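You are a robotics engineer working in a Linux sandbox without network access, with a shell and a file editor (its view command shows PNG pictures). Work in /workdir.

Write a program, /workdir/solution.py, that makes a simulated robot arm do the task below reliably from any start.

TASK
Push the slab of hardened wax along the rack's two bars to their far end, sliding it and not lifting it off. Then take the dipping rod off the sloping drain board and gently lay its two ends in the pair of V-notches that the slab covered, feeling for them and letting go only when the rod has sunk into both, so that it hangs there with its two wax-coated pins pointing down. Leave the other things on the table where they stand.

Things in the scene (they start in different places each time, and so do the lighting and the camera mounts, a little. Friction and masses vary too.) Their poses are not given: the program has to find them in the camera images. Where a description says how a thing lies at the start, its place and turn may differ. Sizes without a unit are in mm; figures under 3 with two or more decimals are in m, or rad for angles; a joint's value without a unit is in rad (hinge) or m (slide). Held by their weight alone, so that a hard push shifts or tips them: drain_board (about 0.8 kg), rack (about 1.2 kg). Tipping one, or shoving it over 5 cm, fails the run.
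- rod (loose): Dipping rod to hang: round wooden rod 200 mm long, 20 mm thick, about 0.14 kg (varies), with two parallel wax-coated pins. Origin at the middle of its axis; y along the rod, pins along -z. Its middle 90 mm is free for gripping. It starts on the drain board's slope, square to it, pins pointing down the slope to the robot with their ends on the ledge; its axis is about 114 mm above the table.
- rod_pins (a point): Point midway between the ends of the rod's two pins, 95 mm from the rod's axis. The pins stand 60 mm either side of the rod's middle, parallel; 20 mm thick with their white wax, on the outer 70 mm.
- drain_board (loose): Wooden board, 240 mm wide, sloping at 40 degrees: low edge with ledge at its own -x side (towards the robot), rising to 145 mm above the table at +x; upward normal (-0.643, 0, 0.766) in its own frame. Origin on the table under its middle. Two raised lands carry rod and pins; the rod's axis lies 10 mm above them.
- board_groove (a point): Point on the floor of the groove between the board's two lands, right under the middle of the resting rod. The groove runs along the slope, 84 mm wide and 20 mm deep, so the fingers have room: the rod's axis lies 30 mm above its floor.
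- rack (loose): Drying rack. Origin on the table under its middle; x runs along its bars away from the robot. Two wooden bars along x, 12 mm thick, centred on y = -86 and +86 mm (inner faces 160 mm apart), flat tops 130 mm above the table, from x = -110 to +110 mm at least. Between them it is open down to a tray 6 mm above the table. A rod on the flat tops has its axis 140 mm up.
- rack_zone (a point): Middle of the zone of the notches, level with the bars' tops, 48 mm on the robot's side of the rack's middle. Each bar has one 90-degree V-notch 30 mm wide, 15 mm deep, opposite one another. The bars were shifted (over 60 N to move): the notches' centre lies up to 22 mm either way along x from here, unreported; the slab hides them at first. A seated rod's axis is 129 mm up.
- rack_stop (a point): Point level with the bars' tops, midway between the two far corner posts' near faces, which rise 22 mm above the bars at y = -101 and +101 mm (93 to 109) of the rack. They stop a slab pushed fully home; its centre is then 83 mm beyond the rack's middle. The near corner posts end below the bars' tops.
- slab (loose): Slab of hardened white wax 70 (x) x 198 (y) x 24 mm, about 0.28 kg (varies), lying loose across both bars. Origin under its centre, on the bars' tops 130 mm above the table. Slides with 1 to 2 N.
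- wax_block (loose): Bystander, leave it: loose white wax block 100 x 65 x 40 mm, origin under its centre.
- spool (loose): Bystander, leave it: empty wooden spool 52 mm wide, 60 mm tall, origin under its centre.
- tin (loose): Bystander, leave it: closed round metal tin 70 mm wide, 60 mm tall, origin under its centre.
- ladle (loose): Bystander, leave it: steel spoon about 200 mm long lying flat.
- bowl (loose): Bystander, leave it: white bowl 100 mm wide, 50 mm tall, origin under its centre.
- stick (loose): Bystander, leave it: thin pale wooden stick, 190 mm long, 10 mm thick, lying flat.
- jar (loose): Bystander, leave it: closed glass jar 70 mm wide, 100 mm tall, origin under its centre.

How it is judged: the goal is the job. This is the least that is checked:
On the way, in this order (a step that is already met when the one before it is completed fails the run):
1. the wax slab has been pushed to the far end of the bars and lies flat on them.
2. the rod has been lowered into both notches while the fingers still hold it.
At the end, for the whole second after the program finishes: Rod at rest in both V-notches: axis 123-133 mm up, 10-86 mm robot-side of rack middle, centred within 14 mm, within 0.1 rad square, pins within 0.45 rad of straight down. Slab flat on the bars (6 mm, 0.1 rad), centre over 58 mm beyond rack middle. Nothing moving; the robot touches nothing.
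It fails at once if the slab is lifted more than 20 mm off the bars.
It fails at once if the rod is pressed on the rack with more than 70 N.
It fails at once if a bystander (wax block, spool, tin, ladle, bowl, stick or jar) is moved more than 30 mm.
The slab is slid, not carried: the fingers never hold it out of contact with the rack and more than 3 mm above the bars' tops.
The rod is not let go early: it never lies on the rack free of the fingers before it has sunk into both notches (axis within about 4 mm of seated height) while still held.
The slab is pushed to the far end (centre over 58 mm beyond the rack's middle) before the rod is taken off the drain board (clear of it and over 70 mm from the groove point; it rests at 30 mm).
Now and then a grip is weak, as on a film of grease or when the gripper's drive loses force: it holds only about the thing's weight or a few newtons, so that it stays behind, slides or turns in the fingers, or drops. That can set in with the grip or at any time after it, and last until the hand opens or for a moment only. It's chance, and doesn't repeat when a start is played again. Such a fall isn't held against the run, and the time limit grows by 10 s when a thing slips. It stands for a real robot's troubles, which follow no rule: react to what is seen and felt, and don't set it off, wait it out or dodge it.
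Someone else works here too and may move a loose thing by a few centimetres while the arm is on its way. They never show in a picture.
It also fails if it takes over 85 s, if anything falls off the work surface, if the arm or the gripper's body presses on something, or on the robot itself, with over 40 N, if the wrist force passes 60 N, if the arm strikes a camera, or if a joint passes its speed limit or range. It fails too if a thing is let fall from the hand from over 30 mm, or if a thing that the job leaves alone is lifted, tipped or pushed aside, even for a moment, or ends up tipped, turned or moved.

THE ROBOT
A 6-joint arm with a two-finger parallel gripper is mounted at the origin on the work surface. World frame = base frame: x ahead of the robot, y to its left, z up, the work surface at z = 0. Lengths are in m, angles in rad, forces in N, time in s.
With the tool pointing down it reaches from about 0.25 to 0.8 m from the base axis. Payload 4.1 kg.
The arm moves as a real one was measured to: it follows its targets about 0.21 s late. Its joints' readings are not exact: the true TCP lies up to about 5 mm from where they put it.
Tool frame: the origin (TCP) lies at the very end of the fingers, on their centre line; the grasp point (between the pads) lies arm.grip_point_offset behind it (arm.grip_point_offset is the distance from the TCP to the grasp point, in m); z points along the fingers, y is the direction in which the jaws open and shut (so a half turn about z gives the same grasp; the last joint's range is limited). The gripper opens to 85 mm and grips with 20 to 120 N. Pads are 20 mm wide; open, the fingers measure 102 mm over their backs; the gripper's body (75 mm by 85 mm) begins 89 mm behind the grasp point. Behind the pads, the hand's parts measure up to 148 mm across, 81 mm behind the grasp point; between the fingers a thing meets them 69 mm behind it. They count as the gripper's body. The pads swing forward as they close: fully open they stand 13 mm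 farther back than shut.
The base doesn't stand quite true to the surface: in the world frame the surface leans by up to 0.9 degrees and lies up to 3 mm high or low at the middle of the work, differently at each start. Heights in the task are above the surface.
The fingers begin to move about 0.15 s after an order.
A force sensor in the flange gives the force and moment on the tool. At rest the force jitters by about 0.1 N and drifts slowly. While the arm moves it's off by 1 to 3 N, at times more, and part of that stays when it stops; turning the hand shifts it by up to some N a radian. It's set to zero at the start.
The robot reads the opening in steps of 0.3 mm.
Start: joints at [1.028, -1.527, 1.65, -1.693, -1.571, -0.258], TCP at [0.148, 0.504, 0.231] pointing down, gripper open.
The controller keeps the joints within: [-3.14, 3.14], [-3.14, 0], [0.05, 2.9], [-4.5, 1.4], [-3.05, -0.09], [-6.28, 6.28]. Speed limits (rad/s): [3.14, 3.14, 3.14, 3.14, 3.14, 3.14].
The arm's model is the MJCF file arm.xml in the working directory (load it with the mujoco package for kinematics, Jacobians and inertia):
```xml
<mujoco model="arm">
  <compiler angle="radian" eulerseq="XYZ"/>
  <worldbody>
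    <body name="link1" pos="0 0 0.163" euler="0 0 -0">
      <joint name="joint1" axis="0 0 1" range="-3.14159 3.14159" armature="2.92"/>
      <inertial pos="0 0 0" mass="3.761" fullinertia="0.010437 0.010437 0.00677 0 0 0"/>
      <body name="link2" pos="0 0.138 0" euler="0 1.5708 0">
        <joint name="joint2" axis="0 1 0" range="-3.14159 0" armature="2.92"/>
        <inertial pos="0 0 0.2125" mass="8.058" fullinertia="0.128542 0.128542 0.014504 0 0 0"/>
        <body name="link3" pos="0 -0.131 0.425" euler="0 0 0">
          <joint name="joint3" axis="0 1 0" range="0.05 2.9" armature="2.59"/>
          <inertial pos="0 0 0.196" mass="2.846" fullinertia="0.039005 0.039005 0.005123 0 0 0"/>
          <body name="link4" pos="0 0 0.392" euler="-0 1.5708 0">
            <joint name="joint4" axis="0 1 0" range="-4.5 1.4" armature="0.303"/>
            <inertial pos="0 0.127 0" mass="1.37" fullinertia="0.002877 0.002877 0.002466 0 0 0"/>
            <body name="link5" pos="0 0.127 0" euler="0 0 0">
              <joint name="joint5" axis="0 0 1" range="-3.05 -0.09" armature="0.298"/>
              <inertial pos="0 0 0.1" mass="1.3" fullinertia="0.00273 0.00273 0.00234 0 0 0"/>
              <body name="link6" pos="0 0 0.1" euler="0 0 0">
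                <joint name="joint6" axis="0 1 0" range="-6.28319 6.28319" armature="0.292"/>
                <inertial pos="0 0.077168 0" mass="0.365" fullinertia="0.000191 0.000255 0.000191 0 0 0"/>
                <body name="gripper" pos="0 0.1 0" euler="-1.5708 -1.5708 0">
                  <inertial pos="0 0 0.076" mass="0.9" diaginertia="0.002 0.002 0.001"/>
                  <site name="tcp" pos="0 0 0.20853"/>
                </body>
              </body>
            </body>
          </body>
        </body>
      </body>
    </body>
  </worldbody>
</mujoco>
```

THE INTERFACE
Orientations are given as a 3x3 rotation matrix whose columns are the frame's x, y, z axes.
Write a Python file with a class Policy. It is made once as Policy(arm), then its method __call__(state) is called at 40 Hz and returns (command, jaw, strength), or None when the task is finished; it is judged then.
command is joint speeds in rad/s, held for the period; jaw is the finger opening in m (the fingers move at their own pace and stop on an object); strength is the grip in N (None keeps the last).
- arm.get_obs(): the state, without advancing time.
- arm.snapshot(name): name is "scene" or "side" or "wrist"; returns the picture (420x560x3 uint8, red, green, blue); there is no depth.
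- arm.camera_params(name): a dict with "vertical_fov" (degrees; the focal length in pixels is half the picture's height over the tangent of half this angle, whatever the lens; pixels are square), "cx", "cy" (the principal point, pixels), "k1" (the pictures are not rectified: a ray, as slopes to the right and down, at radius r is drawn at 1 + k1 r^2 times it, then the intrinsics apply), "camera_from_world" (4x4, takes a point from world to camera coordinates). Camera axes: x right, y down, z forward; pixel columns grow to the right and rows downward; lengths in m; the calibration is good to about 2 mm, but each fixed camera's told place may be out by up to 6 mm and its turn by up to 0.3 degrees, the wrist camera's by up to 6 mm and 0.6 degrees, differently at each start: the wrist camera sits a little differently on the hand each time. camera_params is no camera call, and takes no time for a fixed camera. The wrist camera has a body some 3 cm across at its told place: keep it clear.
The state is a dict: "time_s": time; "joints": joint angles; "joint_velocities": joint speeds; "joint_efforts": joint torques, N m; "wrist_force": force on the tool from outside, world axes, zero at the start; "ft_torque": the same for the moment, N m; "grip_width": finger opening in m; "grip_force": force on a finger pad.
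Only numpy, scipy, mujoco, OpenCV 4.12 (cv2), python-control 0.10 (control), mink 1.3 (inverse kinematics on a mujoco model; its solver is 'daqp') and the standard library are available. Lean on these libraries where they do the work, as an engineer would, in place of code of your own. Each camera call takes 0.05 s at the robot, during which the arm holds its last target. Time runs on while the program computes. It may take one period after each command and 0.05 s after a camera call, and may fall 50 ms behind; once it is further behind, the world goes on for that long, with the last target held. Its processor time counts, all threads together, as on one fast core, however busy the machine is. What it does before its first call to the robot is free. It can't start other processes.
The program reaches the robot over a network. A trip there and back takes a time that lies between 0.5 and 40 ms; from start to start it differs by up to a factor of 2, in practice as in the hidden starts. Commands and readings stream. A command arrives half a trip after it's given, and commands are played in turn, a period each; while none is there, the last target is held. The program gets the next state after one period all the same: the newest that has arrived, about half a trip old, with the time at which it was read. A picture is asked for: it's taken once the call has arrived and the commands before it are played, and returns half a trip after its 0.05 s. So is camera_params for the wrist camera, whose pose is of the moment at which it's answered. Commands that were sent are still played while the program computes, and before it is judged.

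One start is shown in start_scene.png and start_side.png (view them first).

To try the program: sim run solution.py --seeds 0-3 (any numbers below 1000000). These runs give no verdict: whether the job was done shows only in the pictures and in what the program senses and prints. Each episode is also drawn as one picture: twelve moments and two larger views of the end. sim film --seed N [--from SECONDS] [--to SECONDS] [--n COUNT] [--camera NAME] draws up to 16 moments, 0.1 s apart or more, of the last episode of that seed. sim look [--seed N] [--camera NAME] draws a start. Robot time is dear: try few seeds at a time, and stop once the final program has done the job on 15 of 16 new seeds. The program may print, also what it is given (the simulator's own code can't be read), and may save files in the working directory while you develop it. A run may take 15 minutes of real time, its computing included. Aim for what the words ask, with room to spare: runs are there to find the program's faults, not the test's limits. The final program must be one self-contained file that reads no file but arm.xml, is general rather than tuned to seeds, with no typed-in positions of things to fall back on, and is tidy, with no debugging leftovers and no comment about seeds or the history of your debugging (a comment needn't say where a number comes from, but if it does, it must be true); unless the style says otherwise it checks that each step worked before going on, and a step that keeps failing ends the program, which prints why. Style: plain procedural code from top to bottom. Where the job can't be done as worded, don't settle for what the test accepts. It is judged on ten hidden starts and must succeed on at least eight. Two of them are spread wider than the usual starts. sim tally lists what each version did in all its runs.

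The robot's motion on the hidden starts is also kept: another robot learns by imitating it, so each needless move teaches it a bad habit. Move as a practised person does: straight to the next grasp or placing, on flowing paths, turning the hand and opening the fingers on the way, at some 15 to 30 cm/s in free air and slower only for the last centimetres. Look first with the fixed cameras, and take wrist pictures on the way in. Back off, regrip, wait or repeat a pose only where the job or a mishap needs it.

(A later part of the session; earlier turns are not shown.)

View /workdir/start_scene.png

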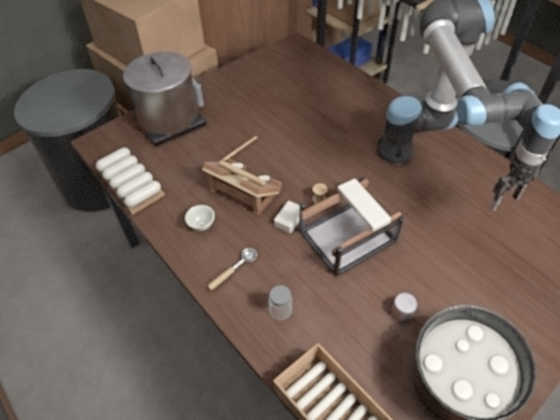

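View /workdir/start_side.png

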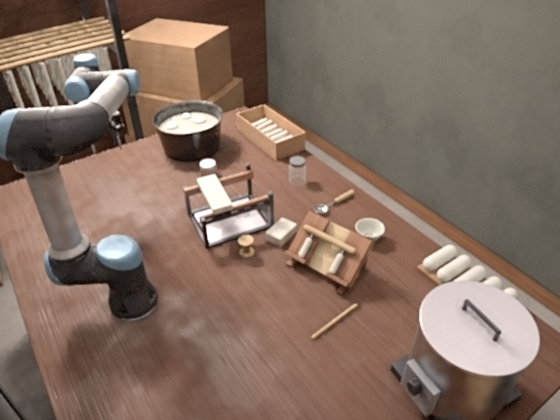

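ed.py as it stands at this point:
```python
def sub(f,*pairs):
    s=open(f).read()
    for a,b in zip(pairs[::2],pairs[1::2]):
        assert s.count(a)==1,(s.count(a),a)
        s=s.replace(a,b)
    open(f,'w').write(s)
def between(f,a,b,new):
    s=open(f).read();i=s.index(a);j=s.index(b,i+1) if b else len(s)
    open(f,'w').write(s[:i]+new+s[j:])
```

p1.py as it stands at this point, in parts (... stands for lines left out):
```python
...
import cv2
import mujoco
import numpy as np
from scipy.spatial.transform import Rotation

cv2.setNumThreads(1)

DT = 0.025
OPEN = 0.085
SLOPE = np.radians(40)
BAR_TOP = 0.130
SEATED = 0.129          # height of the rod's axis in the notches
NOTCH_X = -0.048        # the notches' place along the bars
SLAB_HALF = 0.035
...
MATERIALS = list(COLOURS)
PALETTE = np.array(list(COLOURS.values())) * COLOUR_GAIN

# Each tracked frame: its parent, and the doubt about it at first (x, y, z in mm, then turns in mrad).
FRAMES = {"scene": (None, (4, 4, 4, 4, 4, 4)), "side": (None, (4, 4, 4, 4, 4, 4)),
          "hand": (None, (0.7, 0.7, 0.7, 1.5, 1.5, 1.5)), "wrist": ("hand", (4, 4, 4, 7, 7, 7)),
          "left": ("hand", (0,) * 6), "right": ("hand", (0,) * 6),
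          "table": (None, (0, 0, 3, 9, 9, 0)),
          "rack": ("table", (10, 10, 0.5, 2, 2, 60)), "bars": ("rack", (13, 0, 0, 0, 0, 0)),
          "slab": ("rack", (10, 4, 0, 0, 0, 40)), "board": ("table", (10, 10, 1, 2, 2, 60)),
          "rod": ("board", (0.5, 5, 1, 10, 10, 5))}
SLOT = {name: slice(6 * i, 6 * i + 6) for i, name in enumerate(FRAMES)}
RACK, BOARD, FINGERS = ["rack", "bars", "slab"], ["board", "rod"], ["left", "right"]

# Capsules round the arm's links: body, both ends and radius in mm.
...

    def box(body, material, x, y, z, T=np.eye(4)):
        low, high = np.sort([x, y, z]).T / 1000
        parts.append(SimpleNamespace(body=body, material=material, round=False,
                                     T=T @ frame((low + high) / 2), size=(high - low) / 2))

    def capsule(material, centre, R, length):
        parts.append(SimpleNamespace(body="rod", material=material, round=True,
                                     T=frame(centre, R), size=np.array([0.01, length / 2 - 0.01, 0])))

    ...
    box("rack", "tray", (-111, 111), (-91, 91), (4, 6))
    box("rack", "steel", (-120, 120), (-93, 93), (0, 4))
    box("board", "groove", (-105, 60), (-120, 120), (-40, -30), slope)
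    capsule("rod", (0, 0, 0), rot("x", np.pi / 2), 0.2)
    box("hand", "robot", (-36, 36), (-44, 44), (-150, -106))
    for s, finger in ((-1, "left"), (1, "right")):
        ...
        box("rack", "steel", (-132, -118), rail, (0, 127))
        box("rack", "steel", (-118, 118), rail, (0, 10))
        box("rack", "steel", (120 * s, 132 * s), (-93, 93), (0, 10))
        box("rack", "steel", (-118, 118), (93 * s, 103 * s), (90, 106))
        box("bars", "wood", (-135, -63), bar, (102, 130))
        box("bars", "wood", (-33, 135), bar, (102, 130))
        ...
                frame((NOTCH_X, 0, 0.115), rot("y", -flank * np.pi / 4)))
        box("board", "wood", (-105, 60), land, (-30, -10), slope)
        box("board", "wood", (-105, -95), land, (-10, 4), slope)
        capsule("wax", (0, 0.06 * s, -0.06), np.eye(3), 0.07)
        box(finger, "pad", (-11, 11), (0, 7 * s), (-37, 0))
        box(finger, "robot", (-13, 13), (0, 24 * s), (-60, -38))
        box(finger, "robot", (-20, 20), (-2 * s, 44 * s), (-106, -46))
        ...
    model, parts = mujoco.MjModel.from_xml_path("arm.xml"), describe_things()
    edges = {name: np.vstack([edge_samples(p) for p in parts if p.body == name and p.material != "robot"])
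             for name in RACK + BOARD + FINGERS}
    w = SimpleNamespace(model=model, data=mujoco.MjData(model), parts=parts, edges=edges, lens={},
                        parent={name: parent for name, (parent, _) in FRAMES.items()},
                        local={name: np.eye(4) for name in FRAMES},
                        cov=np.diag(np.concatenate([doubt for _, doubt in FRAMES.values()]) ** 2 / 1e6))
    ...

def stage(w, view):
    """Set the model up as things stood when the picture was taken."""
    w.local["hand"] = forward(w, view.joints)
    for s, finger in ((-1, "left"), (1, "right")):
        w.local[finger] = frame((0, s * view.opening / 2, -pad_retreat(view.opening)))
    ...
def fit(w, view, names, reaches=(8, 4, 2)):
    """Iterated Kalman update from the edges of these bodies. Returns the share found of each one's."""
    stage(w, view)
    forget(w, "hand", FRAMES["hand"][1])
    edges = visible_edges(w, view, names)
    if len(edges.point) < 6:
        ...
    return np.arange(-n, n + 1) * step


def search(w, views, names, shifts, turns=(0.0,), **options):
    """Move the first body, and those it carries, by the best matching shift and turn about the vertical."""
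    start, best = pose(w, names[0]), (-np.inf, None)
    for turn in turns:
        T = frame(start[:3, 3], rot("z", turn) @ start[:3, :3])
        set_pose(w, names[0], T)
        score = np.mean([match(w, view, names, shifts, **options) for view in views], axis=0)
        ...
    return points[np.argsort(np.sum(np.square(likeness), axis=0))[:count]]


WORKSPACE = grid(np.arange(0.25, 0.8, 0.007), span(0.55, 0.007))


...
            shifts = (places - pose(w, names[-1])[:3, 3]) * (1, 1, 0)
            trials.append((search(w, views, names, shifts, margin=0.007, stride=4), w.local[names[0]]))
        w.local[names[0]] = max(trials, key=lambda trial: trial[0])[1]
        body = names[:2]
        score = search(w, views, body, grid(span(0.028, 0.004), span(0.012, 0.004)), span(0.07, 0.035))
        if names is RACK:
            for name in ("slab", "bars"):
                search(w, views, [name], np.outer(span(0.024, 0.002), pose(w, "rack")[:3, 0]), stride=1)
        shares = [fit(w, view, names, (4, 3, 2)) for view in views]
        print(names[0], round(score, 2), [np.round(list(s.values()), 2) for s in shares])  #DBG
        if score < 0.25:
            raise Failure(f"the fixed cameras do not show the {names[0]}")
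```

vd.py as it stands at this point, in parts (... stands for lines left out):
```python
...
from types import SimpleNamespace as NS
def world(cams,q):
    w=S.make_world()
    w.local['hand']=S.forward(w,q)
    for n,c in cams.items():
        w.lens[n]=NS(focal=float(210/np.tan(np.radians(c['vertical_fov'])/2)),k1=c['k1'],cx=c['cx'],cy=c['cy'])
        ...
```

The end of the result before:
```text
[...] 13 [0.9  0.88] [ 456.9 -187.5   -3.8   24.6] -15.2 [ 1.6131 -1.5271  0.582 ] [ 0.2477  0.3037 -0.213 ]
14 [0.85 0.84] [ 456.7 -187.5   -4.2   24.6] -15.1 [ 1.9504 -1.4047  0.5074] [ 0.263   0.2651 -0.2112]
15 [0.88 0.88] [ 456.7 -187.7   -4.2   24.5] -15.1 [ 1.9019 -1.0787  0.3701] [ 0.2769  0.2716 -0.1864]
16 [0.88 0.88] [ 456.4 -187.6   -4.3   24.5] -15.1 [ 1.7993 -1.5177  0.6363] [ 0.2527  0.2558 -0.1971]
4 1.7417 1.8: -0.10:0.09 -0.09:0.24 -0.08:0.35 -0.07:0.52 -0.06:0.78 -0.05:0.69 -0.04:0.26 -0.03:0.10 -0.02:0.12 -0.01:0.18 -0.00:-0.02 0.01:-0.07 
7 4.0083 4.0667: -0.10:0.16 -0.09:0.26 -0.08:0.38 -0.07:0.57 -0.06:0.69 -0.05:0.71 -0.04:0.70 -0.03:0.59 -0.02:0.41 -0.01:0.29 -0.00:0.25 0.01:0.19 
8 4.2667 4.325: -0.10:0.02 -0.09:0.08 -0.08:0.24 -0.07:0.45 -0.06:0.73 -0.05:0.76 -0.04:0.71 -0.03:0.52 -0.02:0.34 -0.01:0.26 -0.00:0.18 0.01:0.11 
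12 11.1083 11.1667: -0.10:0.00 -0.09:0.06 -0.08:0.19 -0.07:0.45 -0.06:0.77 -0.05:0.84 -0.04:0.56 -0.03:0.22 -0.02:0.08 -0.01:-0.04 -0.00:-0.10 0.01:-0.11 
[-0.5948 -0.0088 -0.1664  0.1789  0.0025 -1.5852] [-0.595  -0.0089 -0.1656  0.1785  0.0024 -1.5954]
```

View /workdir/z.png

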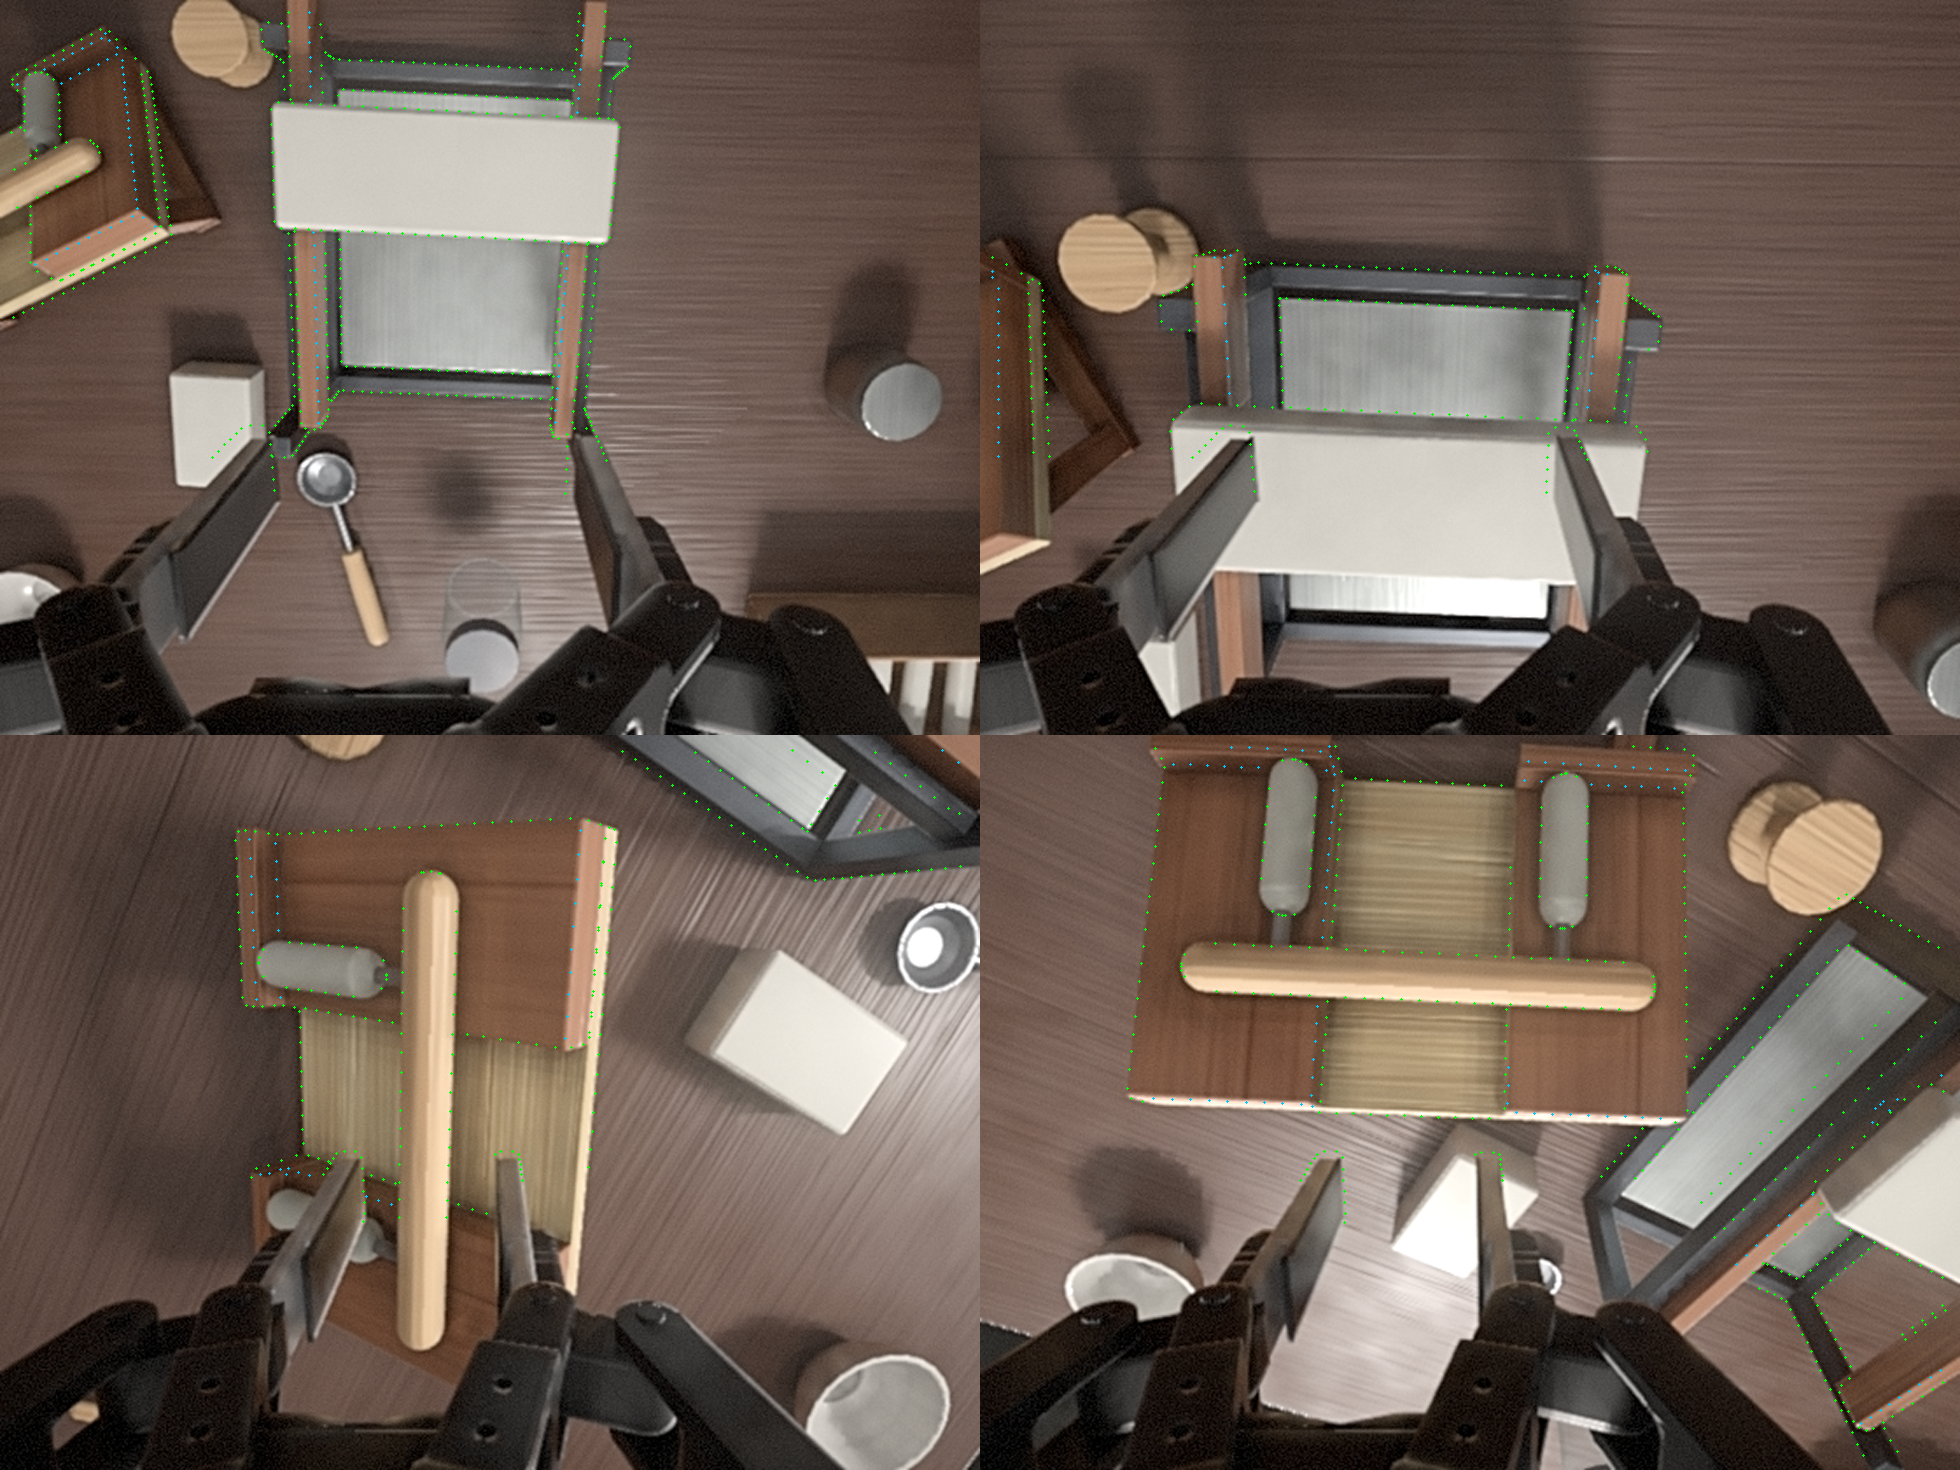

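```bash
cd /workdir; cat > e3.py <<'E'
from ed import *
f='p1.py'
sub(f,'''"hand": (None, (0.7, 0.7, 0.7, 1.5, 1.5, 1.5)), "wrist": ("hand", (4, 4, 4, 7, 7, 7)),
          "left"''','''"arm": (None, (0.5, 0.5, 0.5, 1, 1, 1)), "hand": ("arm", (1.5, 1.5, 1.5, 3, 3, 3)),
          "wrist": ("hand", (4, 4, 4, 7, 7, 7)), "left"''',
'(0.5, 5, 1, 10, 10, 5))}','(0.5, 5, 1, 10, 10, 5)), "pins": ("rod", (0,) * 6)}',
'then turns in mrad).\n','then turns in mrad).\n# "arm" is the TCP as the joints read, "hand" is where it really is.\n',
'RACK, BOARD, FINGERS = ["rack", "bars", "slab"], ["board", "rod"], ["left", "right"]','RACK, ROD, FINGERS = ["rack", "bars", "slab"], ["rod", "pins"], ["left", "right"]\nBOARD = ["board", "pins", "rod"]',
'def capsule(material,','def capsule(body, material,','body="rod", material','body=body, material','capsule("rod", ','capsule("rod", "rod", ','capsule("wax"','capsule("pins", "wax"',
'w.local["hand"] = forward','w.local["arm"] = forward','forget(w, "hand", FRAMES["hand"][1])','forget(w, "arm", FRAMES["arm"][1])',
'turns=(0.0,), **options','turns=(np.eye(3),), **options','shift and turn about the vertical','of the shifts and turns','rot("z", turn) @ start','turn @ start',
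'def search(','''def turns_about(axis, half, step):
    return Rotation.from_rotvec(np.outer(span(half, step), axis)).as_matrix()


def search(''','''        body = names[:2]
        score = search(w, views, body, grid(span(0.028, 0.004), span(0.012, 0.004)), span(0.07, 0.035))''','''        score = search(w, views, [name for name in names if name != "slab"],
                       grid(span(0.028, 0.004), span(0.012, 0.004)), turns_about(UP, 0.04, 0.04))''',
'DT = 0.025\n','DT = 0.025\nUP = np.array([0.0, 0.0, 1.0])\n','(93 * s, 103 * s), (90, 106)','(93 * s, 105 * s), (84, 104)','(0, 7 * s)','(0, 6.5 * s)')
sub('vd.py',"w.local['hand']=","w.local['arm']=")
E
python e3.py; cat > p2.py <<'E'


# ---------------------------------------------------------------- moving

# The hand is steered by a vector: the point HOLD behind the TCP, then yaw, tilt and lean.
HOLD = 0.013
DOWN = np.array([[0.0, 1, 0], [1, 0, 0], [0, 0, -1]])
JOINT_LOW = np.array([-3.14, -3.14, 0.05, -4.5, -3.05, -6.28])
JOINT_HIGH = np.array([3.14, 0, 2.9, 1.4, -0.09, 6.28])
JOINT_SPEED = 2.4


def to_frame(vector):
    return frame(vector[:3], rot("zyx", *vector[3:]) @ DOWN) @ frame((0, 0, HOLD))


def to_vector(T):
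    return np.r_[apply(T, (0, 0, -HOLD)), Rotation.from_matrix(T[:3, :3] @ DOWN).as_euler("ZYX")]


def aim(r, T):
    """The vector that brings the real hand to T."""
    return to_vector(T @ np.linalg.inv(r.w.local["hand"]))


def raised(vector, height):
    return vector + np.r_[0, 0, height, 0, 0, 0]


def stroke(r, goal, duration, delay=0.0, axes=slice(None)):
    """Add a minimum-jerk stroke that, on top of those under way, ends at the goal."""
    change = np.zeros(6)
    change[axes] = (goal - r.goal)[axes]
    r.goal = r.goal + change
    r.strokes.append((r.clock + delay, duration, change))


def time_left(r):
    return max([start + duration - r.clock for start, duration, _ in r.strokes], default=0.0)


def travel_time(a, b):
    return 0.5 + max(np.linalg.norm((b - a)[:3]) / 0.28, abs(b - a)[3:].max() / 1.1)


def halt(r):
    """Drop the strokes and stay where the hand now is, which is short of its target."""
    r.strokes, r.goal = [], r.target
    stroke(r, to_vector(forward(r.w, r.state["joints"])), 0.15)


def tick(r):
    """Send one command."""
    r.clock += DT
    r.strokes = [s for s in r.strokes if s[0] + s[1] > r.clock + 1e-9]
    r.target = r.goal.copy()
    for start, duration, change in r.strokes:
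        u = max(0.0, (r.clock - start) / duration)
        r.target -= change * (1 - u ** 3 * (10 - 15 * u + 6 * u * u))
    q = inverse(r.w, to_frame(r.target), r.q)
    if q is None or (q < JOINT_LOW + 0.01).any() or (q > JOINT_HIGH - 0.01).any():
        raise Failure("the path leaves the arm's reach")
    speed = (q - r.q) / DT
    speed /= max(1.0, abs(speed).max() / JOINT_SPEED)
    r.q = r.q + speed * DT
    r.state = yield speed, r.jaw, GRIP
    r.wrenches.append(np.r_[r.state["wrist_force"], r.state["ft_torque"]])
    if r.holding and r.state["grip_width"] < 0.014:
        raise Mishap("the rod slipped out of the fingers")


def wrench(r, count=2):
    return np.mean(r.wrenches[-count:], axis=0)


def run_for(r, seconds, limit=14.0):
    """Let the strokes run. A sudden change of force by more than the limit is a mishap."""
    for _ in range(round(seconds / DT)):
        yield from tick(r)
        if np.linalg.norm((wrench(r) - r.wrenches[-20:][0])[:3]) > limit:
            raise Mishap("the hand met something")


def photograph(r, camera):
    """Take a picture, with the joints as they were when its exposure began."""
    before, picture, after = r.state, r.arm.snapshot(camera), r.arm.get_obs()
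    r.state, joints = after, after["joints"]
    if after["time_s"] > before["time_s"]:
        course = CubicHermiteSpline(*([s[key] for s in (before, after)]
                                      for key in ("time_s", "joints", "joint_velocities")))
        joints = course(after["time_s"] - 0.052)
    return make_view(camera, picture, joints, after["grip_width"])


def look(r, names, also=()):
    """Correct the poses of a group of bodies from a wrist picture, following it if it has been moved."""
    w, view = r.w, photograph(r, "wrist")
    loosen(w, "hand", (0.5, 0.5, 0.5, 1, 1, 1))
    shifts = grid(span(0.07, 0.005), span(0.07, 0.005))
    scores = match(w, view, names, shifts, stride=2)
    here = scores[np.linalg.norm(shifts, axis=1) < 0.008].max()
    dbg('look', names[0], round(here, 2), round(scores.max(), 2), shifts[scores.argmax()])  #DBG
    if here < max(0.3, scores.max() - 0.03):
        views = [view, photograph(r, "scene"), photograph(r, "side")]
        search(w, views, names, grid(span(0.08, 0.008), span(0.08, 0.008)), turns_about(UP, 0.32, 0.08), margin=0.007)
        if search(w, [view], names, grid(span(0.012, 0.003), span(0.012, 0.003)), turns_about(UP, 0.06, 0.03)) < 0.2:
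            raise Mishap(f"the {names[0]} is not where it was")
        loosen(w, names[0], (5, 5, 0, 0, 0, 40))
        print(f"the {names[0]} has been moved")
    yield from tick(r)
    return view, fit(w, view, names + list(also))


# ---------------------------------------------------------------- pushing the slab

def pushing_pose(r, slab_x):
    """The open fingers side by side against the near face of a slab centred at slab_x."""
    y = np.clip(r.w.local["slab"][1, 3], -0.015, 0.015)
    tips = frame((slab_x - SLAB_HALF - 0.011, y, BAR_TOP + 0.003), rot("z", np.pi / 2) @ DOWN)
    return aim(r, pose(r.w, "rack") @ tips @ frame((0, 0, pad_retreat(OPEN))))


def behind_slab(r):
    slab = r.w.local["slab"]
    return pushing_pose(r, slab[0, 3] - 0.016 - 0.05 * abs(heading(slab)))


def look_at_slab(r):
    w = r.w
    view, _ = yield from look(r, ["rack", "bars"])
    yield from tick(r)
    shifts = grid(span(0.06, 0.004), span(0.04, 0.004)) @ pose(w, "rack")[:3, :3].T
    scores = match(w, view, ["slab"], shifts, stride=1)
    if scores[np.linalg.norm(shifts, axis=1) < 0.006].max() < max(0.4, scores.max() - 0.1):
        shifts = grid(span(0.14, 0.004), span(0.04, 0.004)) @ pose(w, "rack")[:3, :3].T
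        search(w, [view, photograph(r, "scene")], ["slab"], shifts, turns_about(UP, 0.3, 0.06), stride=2)
        loosen(w, "slab", (5, 5, 0, 0, 0, 40))
        print("the slab is not where it was expected")
    fit(w, view, ["slab"])


def push_slab(r):
    w = r.w
    r.jaw = OPEN
    start = behind_slab(r)
    duration = travel_time(r.goal, start)
    stroke(r, raised(start, 0.1), duration)
    yield from run_for(r, duration - 0.3)
    stroke(r, start, 1.15, axes=[2])
    for pause, correction in ((0.1, 0.6), (0.35, 0.45)):
        yield from run_for(r, pause)
        yield from look_at_slab(r)
        stroke(r, behind_slab(r), correction)
    yield from run_for(r, time_left(r) - 0.2, limit=7)
    stroke(r, pushing_pose(r, SLAB_HOME - 0.002), 1.8)
    try:
        yield from run_for(r, time_left(r) + 0.1, limit=7)
    except Mishap:
        halt(r)
        yield from run_for(r, 0.2, limit=np.inf)
    w.local["arm"] = forward(w, r.state["joints"])
    reached = np.linalg.solve(pose(w, "rack"), pose(w, "hand"))[0, 3] + SLAB_HALF + 0.011
    w.local["slab"] = frame((reached, w.local["slab"][1, 3], BAR_TOP))
    loosen(w, "slab", (3, 3, 0, 0, 0, 20))
    loosen(w, "rack", (1, 1, 0, 0, 0, 5))
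    loosen(w, "bars", (3, 0, 0, 0, 0, 0))
    stroke(r, pushing_pose(r, reached - 0.015), 0.5)
    stroke(r, raised(r.goal, 0.1), 0.9, delay=0.1)
    yield from run_for(r, 0.4, limit=np.inf)
    yield from look_at_slab(r)
    if w.local["slab"][0, 3] < SLAB_HOME - 0.012:
        raise Mishap("the slab stopped short of the far end")


# ---------------------------------------------------------------- taking the rod

def seat_pose(w):
    """The rod's pose when it hangs in the notches."""
    return pose(w, "bars") @ frame((NOTCH_X, 0, SEATED))


def arm_room(r, T):
    """The least gap between the arm's own links with the hand at T; negative if T is out of reach."""
    w, goal = r.w, to_vector(T)
    bearing = np.arctan2(goal[1], goal[0]) - 0.3
    q = np.array([bearing, -1.6, 2.0, -1.97, -np.pi / 2, bearing - np.pi / 2 - goal[3]])
    for share in (0.5, 1):
        q = inverse(w, to_frame(goal * (1, 1, 1, 1, share, share)), q)
        if q is None or (q < JOINT_LOW + 0.1).any() or (q > JOINT_HIGH - (0.1, 0.1, 0.12, 0.1, 0.35, 0.1)).any():
            return -1.0
    links = {name: (np.linspace(a, b, 12), radius) for name, (a, b, radius) in link_capsules(w).items()}
    links["camera"] = (T @ w.local["wrist"])[None, :3, 3], 0.025
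    pairs = [*itertools.product(("base", "shoulder", "upper_arm"), ("wrist1", "wrist2", "wrist3", "palm", "camera")),
             ("base", "forearm"), ("forearm", "camera")]
    return min(cdist(links[a][0], links[b][0]).min() - links[a][1] - links[b][1] for a, b in pairs)


def hand_room(w, T, opening):
    """The least gap between the hand at T and the table, rack, slab and board."""
    bodies = {name: pose(w, name) for name in RACK + ["board"]}
    points = np.vstack([apply(T, outline + (0, side * opening / 2, -abs(side) * pad_retreat(opening)))
                        for side, outline in w.hand_outline.items()])
    room = apply(np.linalg.inv(pose(w, "table")), points)[:, 2].min()
    for part in w.parts:
        if part.body in bodies:
            outside = abs(apply(np.linalg.inv(bodies[part.body] @ part.T), points)) - part.size
            room = min(room, np.linalg.norm(outside.clip(0), axis=1).min())
    return room


def plan_grasp(r):
    """Choose the hand's pose in the rod's frame."""
    w = r.w
    options = []
    for lean in np.radians((0, -12, 12, -22, 22, -30, 30)):
        grasp = frame(R=rot("yx", -np.radians(55), lean) @ DOWN) @ frame((0, 0, HOLD))
        room = arm_room(r, seat_pose(w) @ grasp)
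        dbg('lean', lean, room, hand_room(w, pose(w, "rod") @ grasp, NARROW), hand_room(w, seat_pose(w) @ grasp, NARROW))  #DBG
        if room > 0.05:
            return grasp
        options.append((room, grasp))
    return max(options, key=lambda o: o[0])[1]


def take_rod(r, grasp):
    w = r.w

    def goal():
        return aim(r, pose(w, "rod") @ grasp)

    r.jaw = NARROW
    duration = travel_time(r.goal, goal())
    stroke(r, raised(goal(), 0.11), duration)
    yield from run_for(r, duration - 0.3)
    stroke(r, goal(), 1.4, axes=[2])
    for pause, correction in ((0.15, 0.55), (0.4, 0.4)):
        yield from run_for(r, pause)
        yield from look(r, BOARD)
        stroke(r, goal(), correction)
    yield from run_for(r, time_left(r), limit=6)
    r.jaw = 0.0
    for _ in range(50):
        yield from tick(r)
        if r.state["grip_force"] > GRIP / 2:
            break
    if not 0.016 < r.state["grip_width"] < 0.025:
        raise Mishap("the fingers did not close on the rod")
    w.local["arm"] = forward(w, r.state["joints"])
    rod = pose(w, "rod")
    w.parent["rod"], r.holding = "hand", True
    set_pose(w, "rod", rod)
    w.local["rod"][1, 3] = 0
    forget(w, "rod", (1, 1, 1, 8, 40, 8))


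def hang_rod(r):
    w = r.w

    def goal():
        return aim(r, seat_pose(w) @ np.linalg.inv(w.local["rod"]))

    duration = travel_time(r.goal, goal()) + 0.2
    stroke(r, raised(goal(), 0.135), 1.1, axes=[2])
    stroke(r, raised(goal(), 0.135), duration, delay=0.4)
    yield from run_for(r, duration + 0.1)
    yield from look(r, RACK, ROD)
    stroke(r, raised(goal(), 0.135), 0.5)
    stroke(r, raised(goal(), 0.012), 1.4, delay=0.1)
    yield from run_for(r, 1.0)
    yield from look(r, RACK, ROD)
    stroke(r, raised(goal(), 0.012), 0.4)
    yield from run_for(r, time_left(r) + 0.3)
    yield from look(r, RACK, ROD)
    base = wrench(r, 6)
    R = seat_pose(w)[:3, :3]
    def show():
        f = wrench(r, 1) - base
        dbg((to_vector(forward(w, r.state["joints"])) - goal())[:3] @ R * 1e3, (r.target - goal())[:3] @ R * 1e3, f[:3] @ R, f[3:] @ R, r.state["grip_width"])
    i = 0
    while (wrench(r) - base)[2] < 5 and r.goal[2] > goal()[2] - 0.008:
        r.goal = raised(r.goal, -0.008 * DT)
        yield from tick(r)
        i += 1
        if i % 2 == 0: show()
    for v in [0] * 6 + [1] * 4 + [0] * 3 + [-1] * 8 + [0] * 3 + [1] * 4 + [0] * 3:
        for _ in range(3):
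            r.goal = r.goal + np.r_[R[:, 0] * v * 0.004 * DT, 0, 0, 0]
            yield from tick(r)
        show()
    yield from look(r, RACK, ROD)
    r.holding, r.jaw = False, NARROW
    rod = pose(w, "rod")
    w.parent["rod"] = "bars"
    set_pose(w, "rod", rod)
    loosen(w, "rod", (2, 2, 2, 10, 100, 10))
    yield from run_for(r, 0.4, limit=np.inf)
    stroke(r, raised(to_vector(to_frame(r.goal) @ frame((0, 0, -0.04))), 0.03), 0.8)
    yield from run_for(r, 1.0, limit=np.inf)
    yield from look(r, RACK, ROD)


def do_task(arm, w, state):
    start = to_vector(forward(w, state["joints"]))
    r = SimpleNamespace(arm=arm, w=w, state=state, q=np.array(state["joints"]), goal=start, target=start,
                        strokes=[], clock=0.0, jaw=OPEN, holding=False, wrenches=[np.zeros(6)])
    w.local["arm"] = forward(w, state["joints"])
    for camera in ("scene", "side", "wrist"):
        told = arm.camera_params(camera)
        w.lens[camera] = SimpleNamespace(focal=float(210 / np.tan(np.radians(told["vertical_fov"]) / 2)),
                                         **{key: float(told[key]) for key in ("cx", "cy", "k1")})
        set_pose(w, camera, np.linalg.inv(told["camera_from_world"]))
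    calibrate_wrist(w, photograph(r, "wrist"))
    survey(w, [photograph(r, "scene"), photograph(r, "side")])
    grasp = plan_grasp(r)
    yield from push_slab(r)
    yield from take_rod(r, grasp)
    yield from hang_rod(r)


class Policy:
    def __init__(self, arm):
        self.arm, self.world, self.task = arm, make_world(), None

    def __call__(self, state):
        try:
            if self.task is None:
                self.task = do_task(self.arm, self.world, state)
                return next(self.task)
            return self.task.send(state)
        except StopIteration:
            return None
        except Failure as failure:
            print(f"giving up: {failure}")
            return None
E
cat > e4.py <<'E'
from ed import *
sub('p1.py','from scipy.spatial.transform','from scipy.interpolate import CubicHermiteSpline\nfrom scipy.spatial.distance import cdist\nfrom scipy.spatial.transform',
'OPEN = 0.085\n','OPEN = 0.085\nNARROW = 0.036          # opening with which the fingers pass round the rod\nGRIP = 60.0\n',
'def rot(','class Mishap(Failure):\n    """A step went wrong, and may be tried again."""\n\n\ndef rot(',
'    w = SimpleNamespace(model=model, data=mujoco.MjData(model), parts=parts, edges=edges, lens={},\n','''    hand_outline = {side: np.vstack([edge_samples(p)[:, :3] for p in parts if p.body == name])
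                    for side, name in ((-1, "left"), (0, "hand"), (1, "right"))}
    w = SimpleNamespace(model=model, data=mujoco.MjData(model), parts=parts, edges=edges,
                        hand_outline=hand_outline, lens={},
''','WORKSPACE = ','''def calibrate_wrist(w, view):
    """Find how the camera sits on the hand from where the fingertips show."""
    stage(w, view)
    axes = pose(w, "wrist")[:3, :3]
    shifts = grid(span(0.011, 0.001), span(0.011, 0.001), span(0.006, 0.003))
    score = match(w, view, FINGERS, shifts @ axes.T, margin=0.001, stride=1)
    w.local["wrist"] = w.local["wrist"] @ frame(-shifts[score.argmax()])
    fit(w, view, FINGERS, (4, 3, 2))


WORKSPACE = ''')
E
python e4.py; cat > p3.py <<'E'

# ======== development logging
import pickle as _pk, time as _tm
np.set_printoptions(precision=2,suppress=True,linewidth=170)
_L=dict(st=[],views=[],fits=[],txt=[]);_R=[None]
def dbg(*a):
    _L['txt'].append(f"{_R[0].state['time_s'] if _R[0] else 0:6.2f} "+' '.join(f'{x:.3f}' if isinstance(x,(float,np.floating)) else str(x) for x in a))
_print=print
def print(*a): dbg('PRINT',*a);_print(*a)
def _xy(T):return np.r_[T[:3,3]*1000,Rotation.from_matrix(T[:3,:3]).as_euler('ZYX',degrees=True)].round(1)
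_ph=photograph
def photograph(r,c):
    _R[0]=r;v=_ph(r,c);v.i=len(_L['views']);_L['views'].append((c,v.picture,v.joints,v.opening,r.state['time_s']));return v
_fit=fit
def fit(w,v,names,*a,**k):
    pre=(dict(w.local),dict(w.parent),w.cov.copy());s=_fit(w,v,names,*a,**k)
    _L['fits'].append((v.i,names,pre,dict(w.local)))
    dbg('fit',v.i,v.camera,{k:round(float(x),2) for k,x in s.items()},*[f'{n}{_xy(pose(w,n))[:4] if n in("rack","board") else _xy(w.local[n])[:{"bars":1,"slab":4}.get(n,6)]}' for n in names if n not in('pins','left','right')],'hand',_xy(w.local['hand'])[:3]);return s
_P=Policy
class Policy(_P):
    def __call__(s,st):
        try:c=_P.__call__(s,st)
        except Exception:
            import traceback;print(traceback.format_exc());c=None
        _L['st'].append((st,_R[0].target.copy(),_R[0].jaw))
        if c is None:
            _L['lens']=s.world.lens;_L['end']=[s.arm.snapshot(n) for n in('scene','side','wrist')];n=f'data/run_{_tm.time_ns()}.pkl';_pk.dump(_L,open(n,'wb'));_print('LOG',n)
        return c
E
cat > go.py <<'E'
import subprocess,sys,re,os,pickle
src=open('p1.py').read()+open('p2.py').read()
open('solution.py','w').write(''.join(l for l in src.splitlines(True) if '#DBG' not in l))
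open('devrun.py','w').write(src+open('p3.py').read()+(open(sys.argv[2]).read() if len(sys.argv)>2 else ''))
if len(sys.argv)>1:
  o=subprocess.run(['sim','run','devrun.py','--seeds',sys.argv[1]],capture_output=True,text=True);print(o.stderr,end='')
  for l in o.stdout.splitlines():
    m=re.match(r'seed (\d+):',l)
    if m:s=m[1]
    if 'LOG' in l:
        os.rename(l.split()[-1],f'data/r{s}.pkl');open(f'data/r{s}.txt','w').write('\n'.join(pickle.load(open(f'data/r{s}.pkl','rb'))['txt'])+'\n')
    else:print(l)
E
cat > ov.py <<'E'
import os;os.environ['MOD']='solution'
from vd import *
def run(s):return pickle.load(open(f'data/r{s}.pkl','rb'))
if __name__=='__main__':
  L=run(sys.argv[1]);w=S.make_world();w.lens=L['lens'];T={};sel=[int(a) for a in sys.argv[2:]]
  for i,names,pre,post in L['fits']:
    if sel and i not in sel:continue
    w.local,w.parent=dict(post),pre[1];v=S.make_view(*L['views'][i][:4]);S.stage(w,v);w.local=dict(post)
    T[i]=draw(w,v,S.RACK+S.BOARD+S.FINGERS,1.75 if 0<len(sel)<5 else 1.15,stage=False);cv2.putText(T[i],str(i),(5,25),0,1,(255,255,0),2)
  sheet(T.values(),2 if 0<len(sel)<5 else 3)
E
sed -i 's/        print(names\[0\], round(score/        dbg(names[0], round(score/' p1.py; python go.py 1; cat data/r1.txt; python ov.py 1
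```

View /workdir/z.png

```text
seed 1: ran (11.19 s, 0.38 s of it while the program computed)
  peaks (forces smoothed over 0.04 s; joint_speed as a share of its limit): {'wrist_N': 11.66, 'joint_speed': 0.76}
  printed:
    the slab is not where it was expected
    the slab is not where it was expected
    giving up: the hand met something
seed 1 drawn, picture: /workdir/pics/film_18_1.png
1 run
  0.06 fit 0 wrist {'left': 0.94, 'right': 0.6} hand [0. 0. 0.]
  0.17 fit 1 scene {'rack': 0.81, 'bars': 0.92, 'slab': 0.98} rack[484.5 130.8  -0.6  -1.6] bars[-12.9] slab[-49.8   1.  130.   -0.6] hand [0. 0. 0.]
  0.17 fit 2 side {'rack': 0.68, 'bars': 0.84, 'slab': 0.67} rack[483.4 129.9  -0.7  -1.8] bars[-13.5] slab[-49.8   1.4 130.   -0.4] hand [0. 0. 0.]
  0.17 rack 0.600 [array([0.81, 0.92, 0.98]), array([0.68, 0.84, 0.67])]
  0.17 fit 1 scene {'board': 0.91, 'pins': 1.0, 'rod': 1.0} board[ 459.7 -182.7   -0.6   25.3] rod[ -0.    0.7 114.    0.   50.    0.1] hand [0. 0. 0.]
  0.17 fit 2 side {'board': 0.61, 'pins': 1.0, 'rod': 0.95} board[ 460.5 -182.7   -0.3   25. ] rod[  0.5   2.8 114.5   0.   50.1   0.2] hand [0. 0. 0.]
  0.17 board 0.610 [array([0.91, 1.  , 1.  ]), array([0.61, 1.  , 0.95])]
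  0.17 lean 0.000 -1.000 0.006 0.000
  0.17 lean -0.209 0.070 0.005 0.000
  2.46 look rack 0.750 0.750 [ 0.   -0.01  0.  ]
  2.48 fit 3 wrist {'rack': 0.84, 'bars': 0.86} rack[483.3 125.1  -1.3  -1.9] bars[-15.8] hand [ 0.   0.9 -0.2]
  2.57 PRINT the slab is not where it was expected
  2.57 fit 3 wrist {'slab': 0.95} slab[-37.3   4.7 130.   -0. ] hand [ 0.   1.  -0.2]
  3.04 look rack 0.800 0.800 [0. 0. 0.]
  3.07 fit 5 wrist {'rack': 0.79, 'bars': 0.72} rack[483.1 125.1  -1.6  -2. ] bars[-16.] hand [-0.1  0.6 -0.5]
  3.09 fit 5 wrist {'slab': 0.86} slab[-37.4   4.7 130.   -0.2] hand [-0.2  0.5 -0.6]
  5.86 look rack 0.790 0.790 [0. 0. 0.]
  5.88 fit 6 wrist {'rack': 0.82, 'bars': 0.75} rack[482.4 124.6  -1.8  -2.2] bars[-16.8] hand [-0.4  0.5 -0.7]
  5.97 PRINT the slab is not where it was expected
  5.97 fit 6 wrist {'slab': 0.55} slab[ 80.2  -3.3 130.    0.3] hand [-0.4  0.5 -0.7]
  7.63 look board 0.850 0.850 [-0.01  0.    0.  ]
  7.66 fit 8 wrist {'board': 0.8, 'pins': 0.97, 'rod': 0.82} board[ 457.6 -186.8   -3.6   25.1] rod[  3.1   2.7 116.2  -0.2  50.5   0.2] hand [-1.   2.3 -1.3]
  8.12 look board 0.890 0.890 [0. 0. 0.]
  8.14 fit 9 wrist {'board': 0.87, 'pins': 0.95, 'rod': 0.88} board[ 457.4 -186.9   -3.9   25. ] rod[  3.5   2.6 116.5  -0.1  50.7   0.2] hand [-1.1  2.7 -1.7]
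  9.72 PRINT giving up: the hand met something
```

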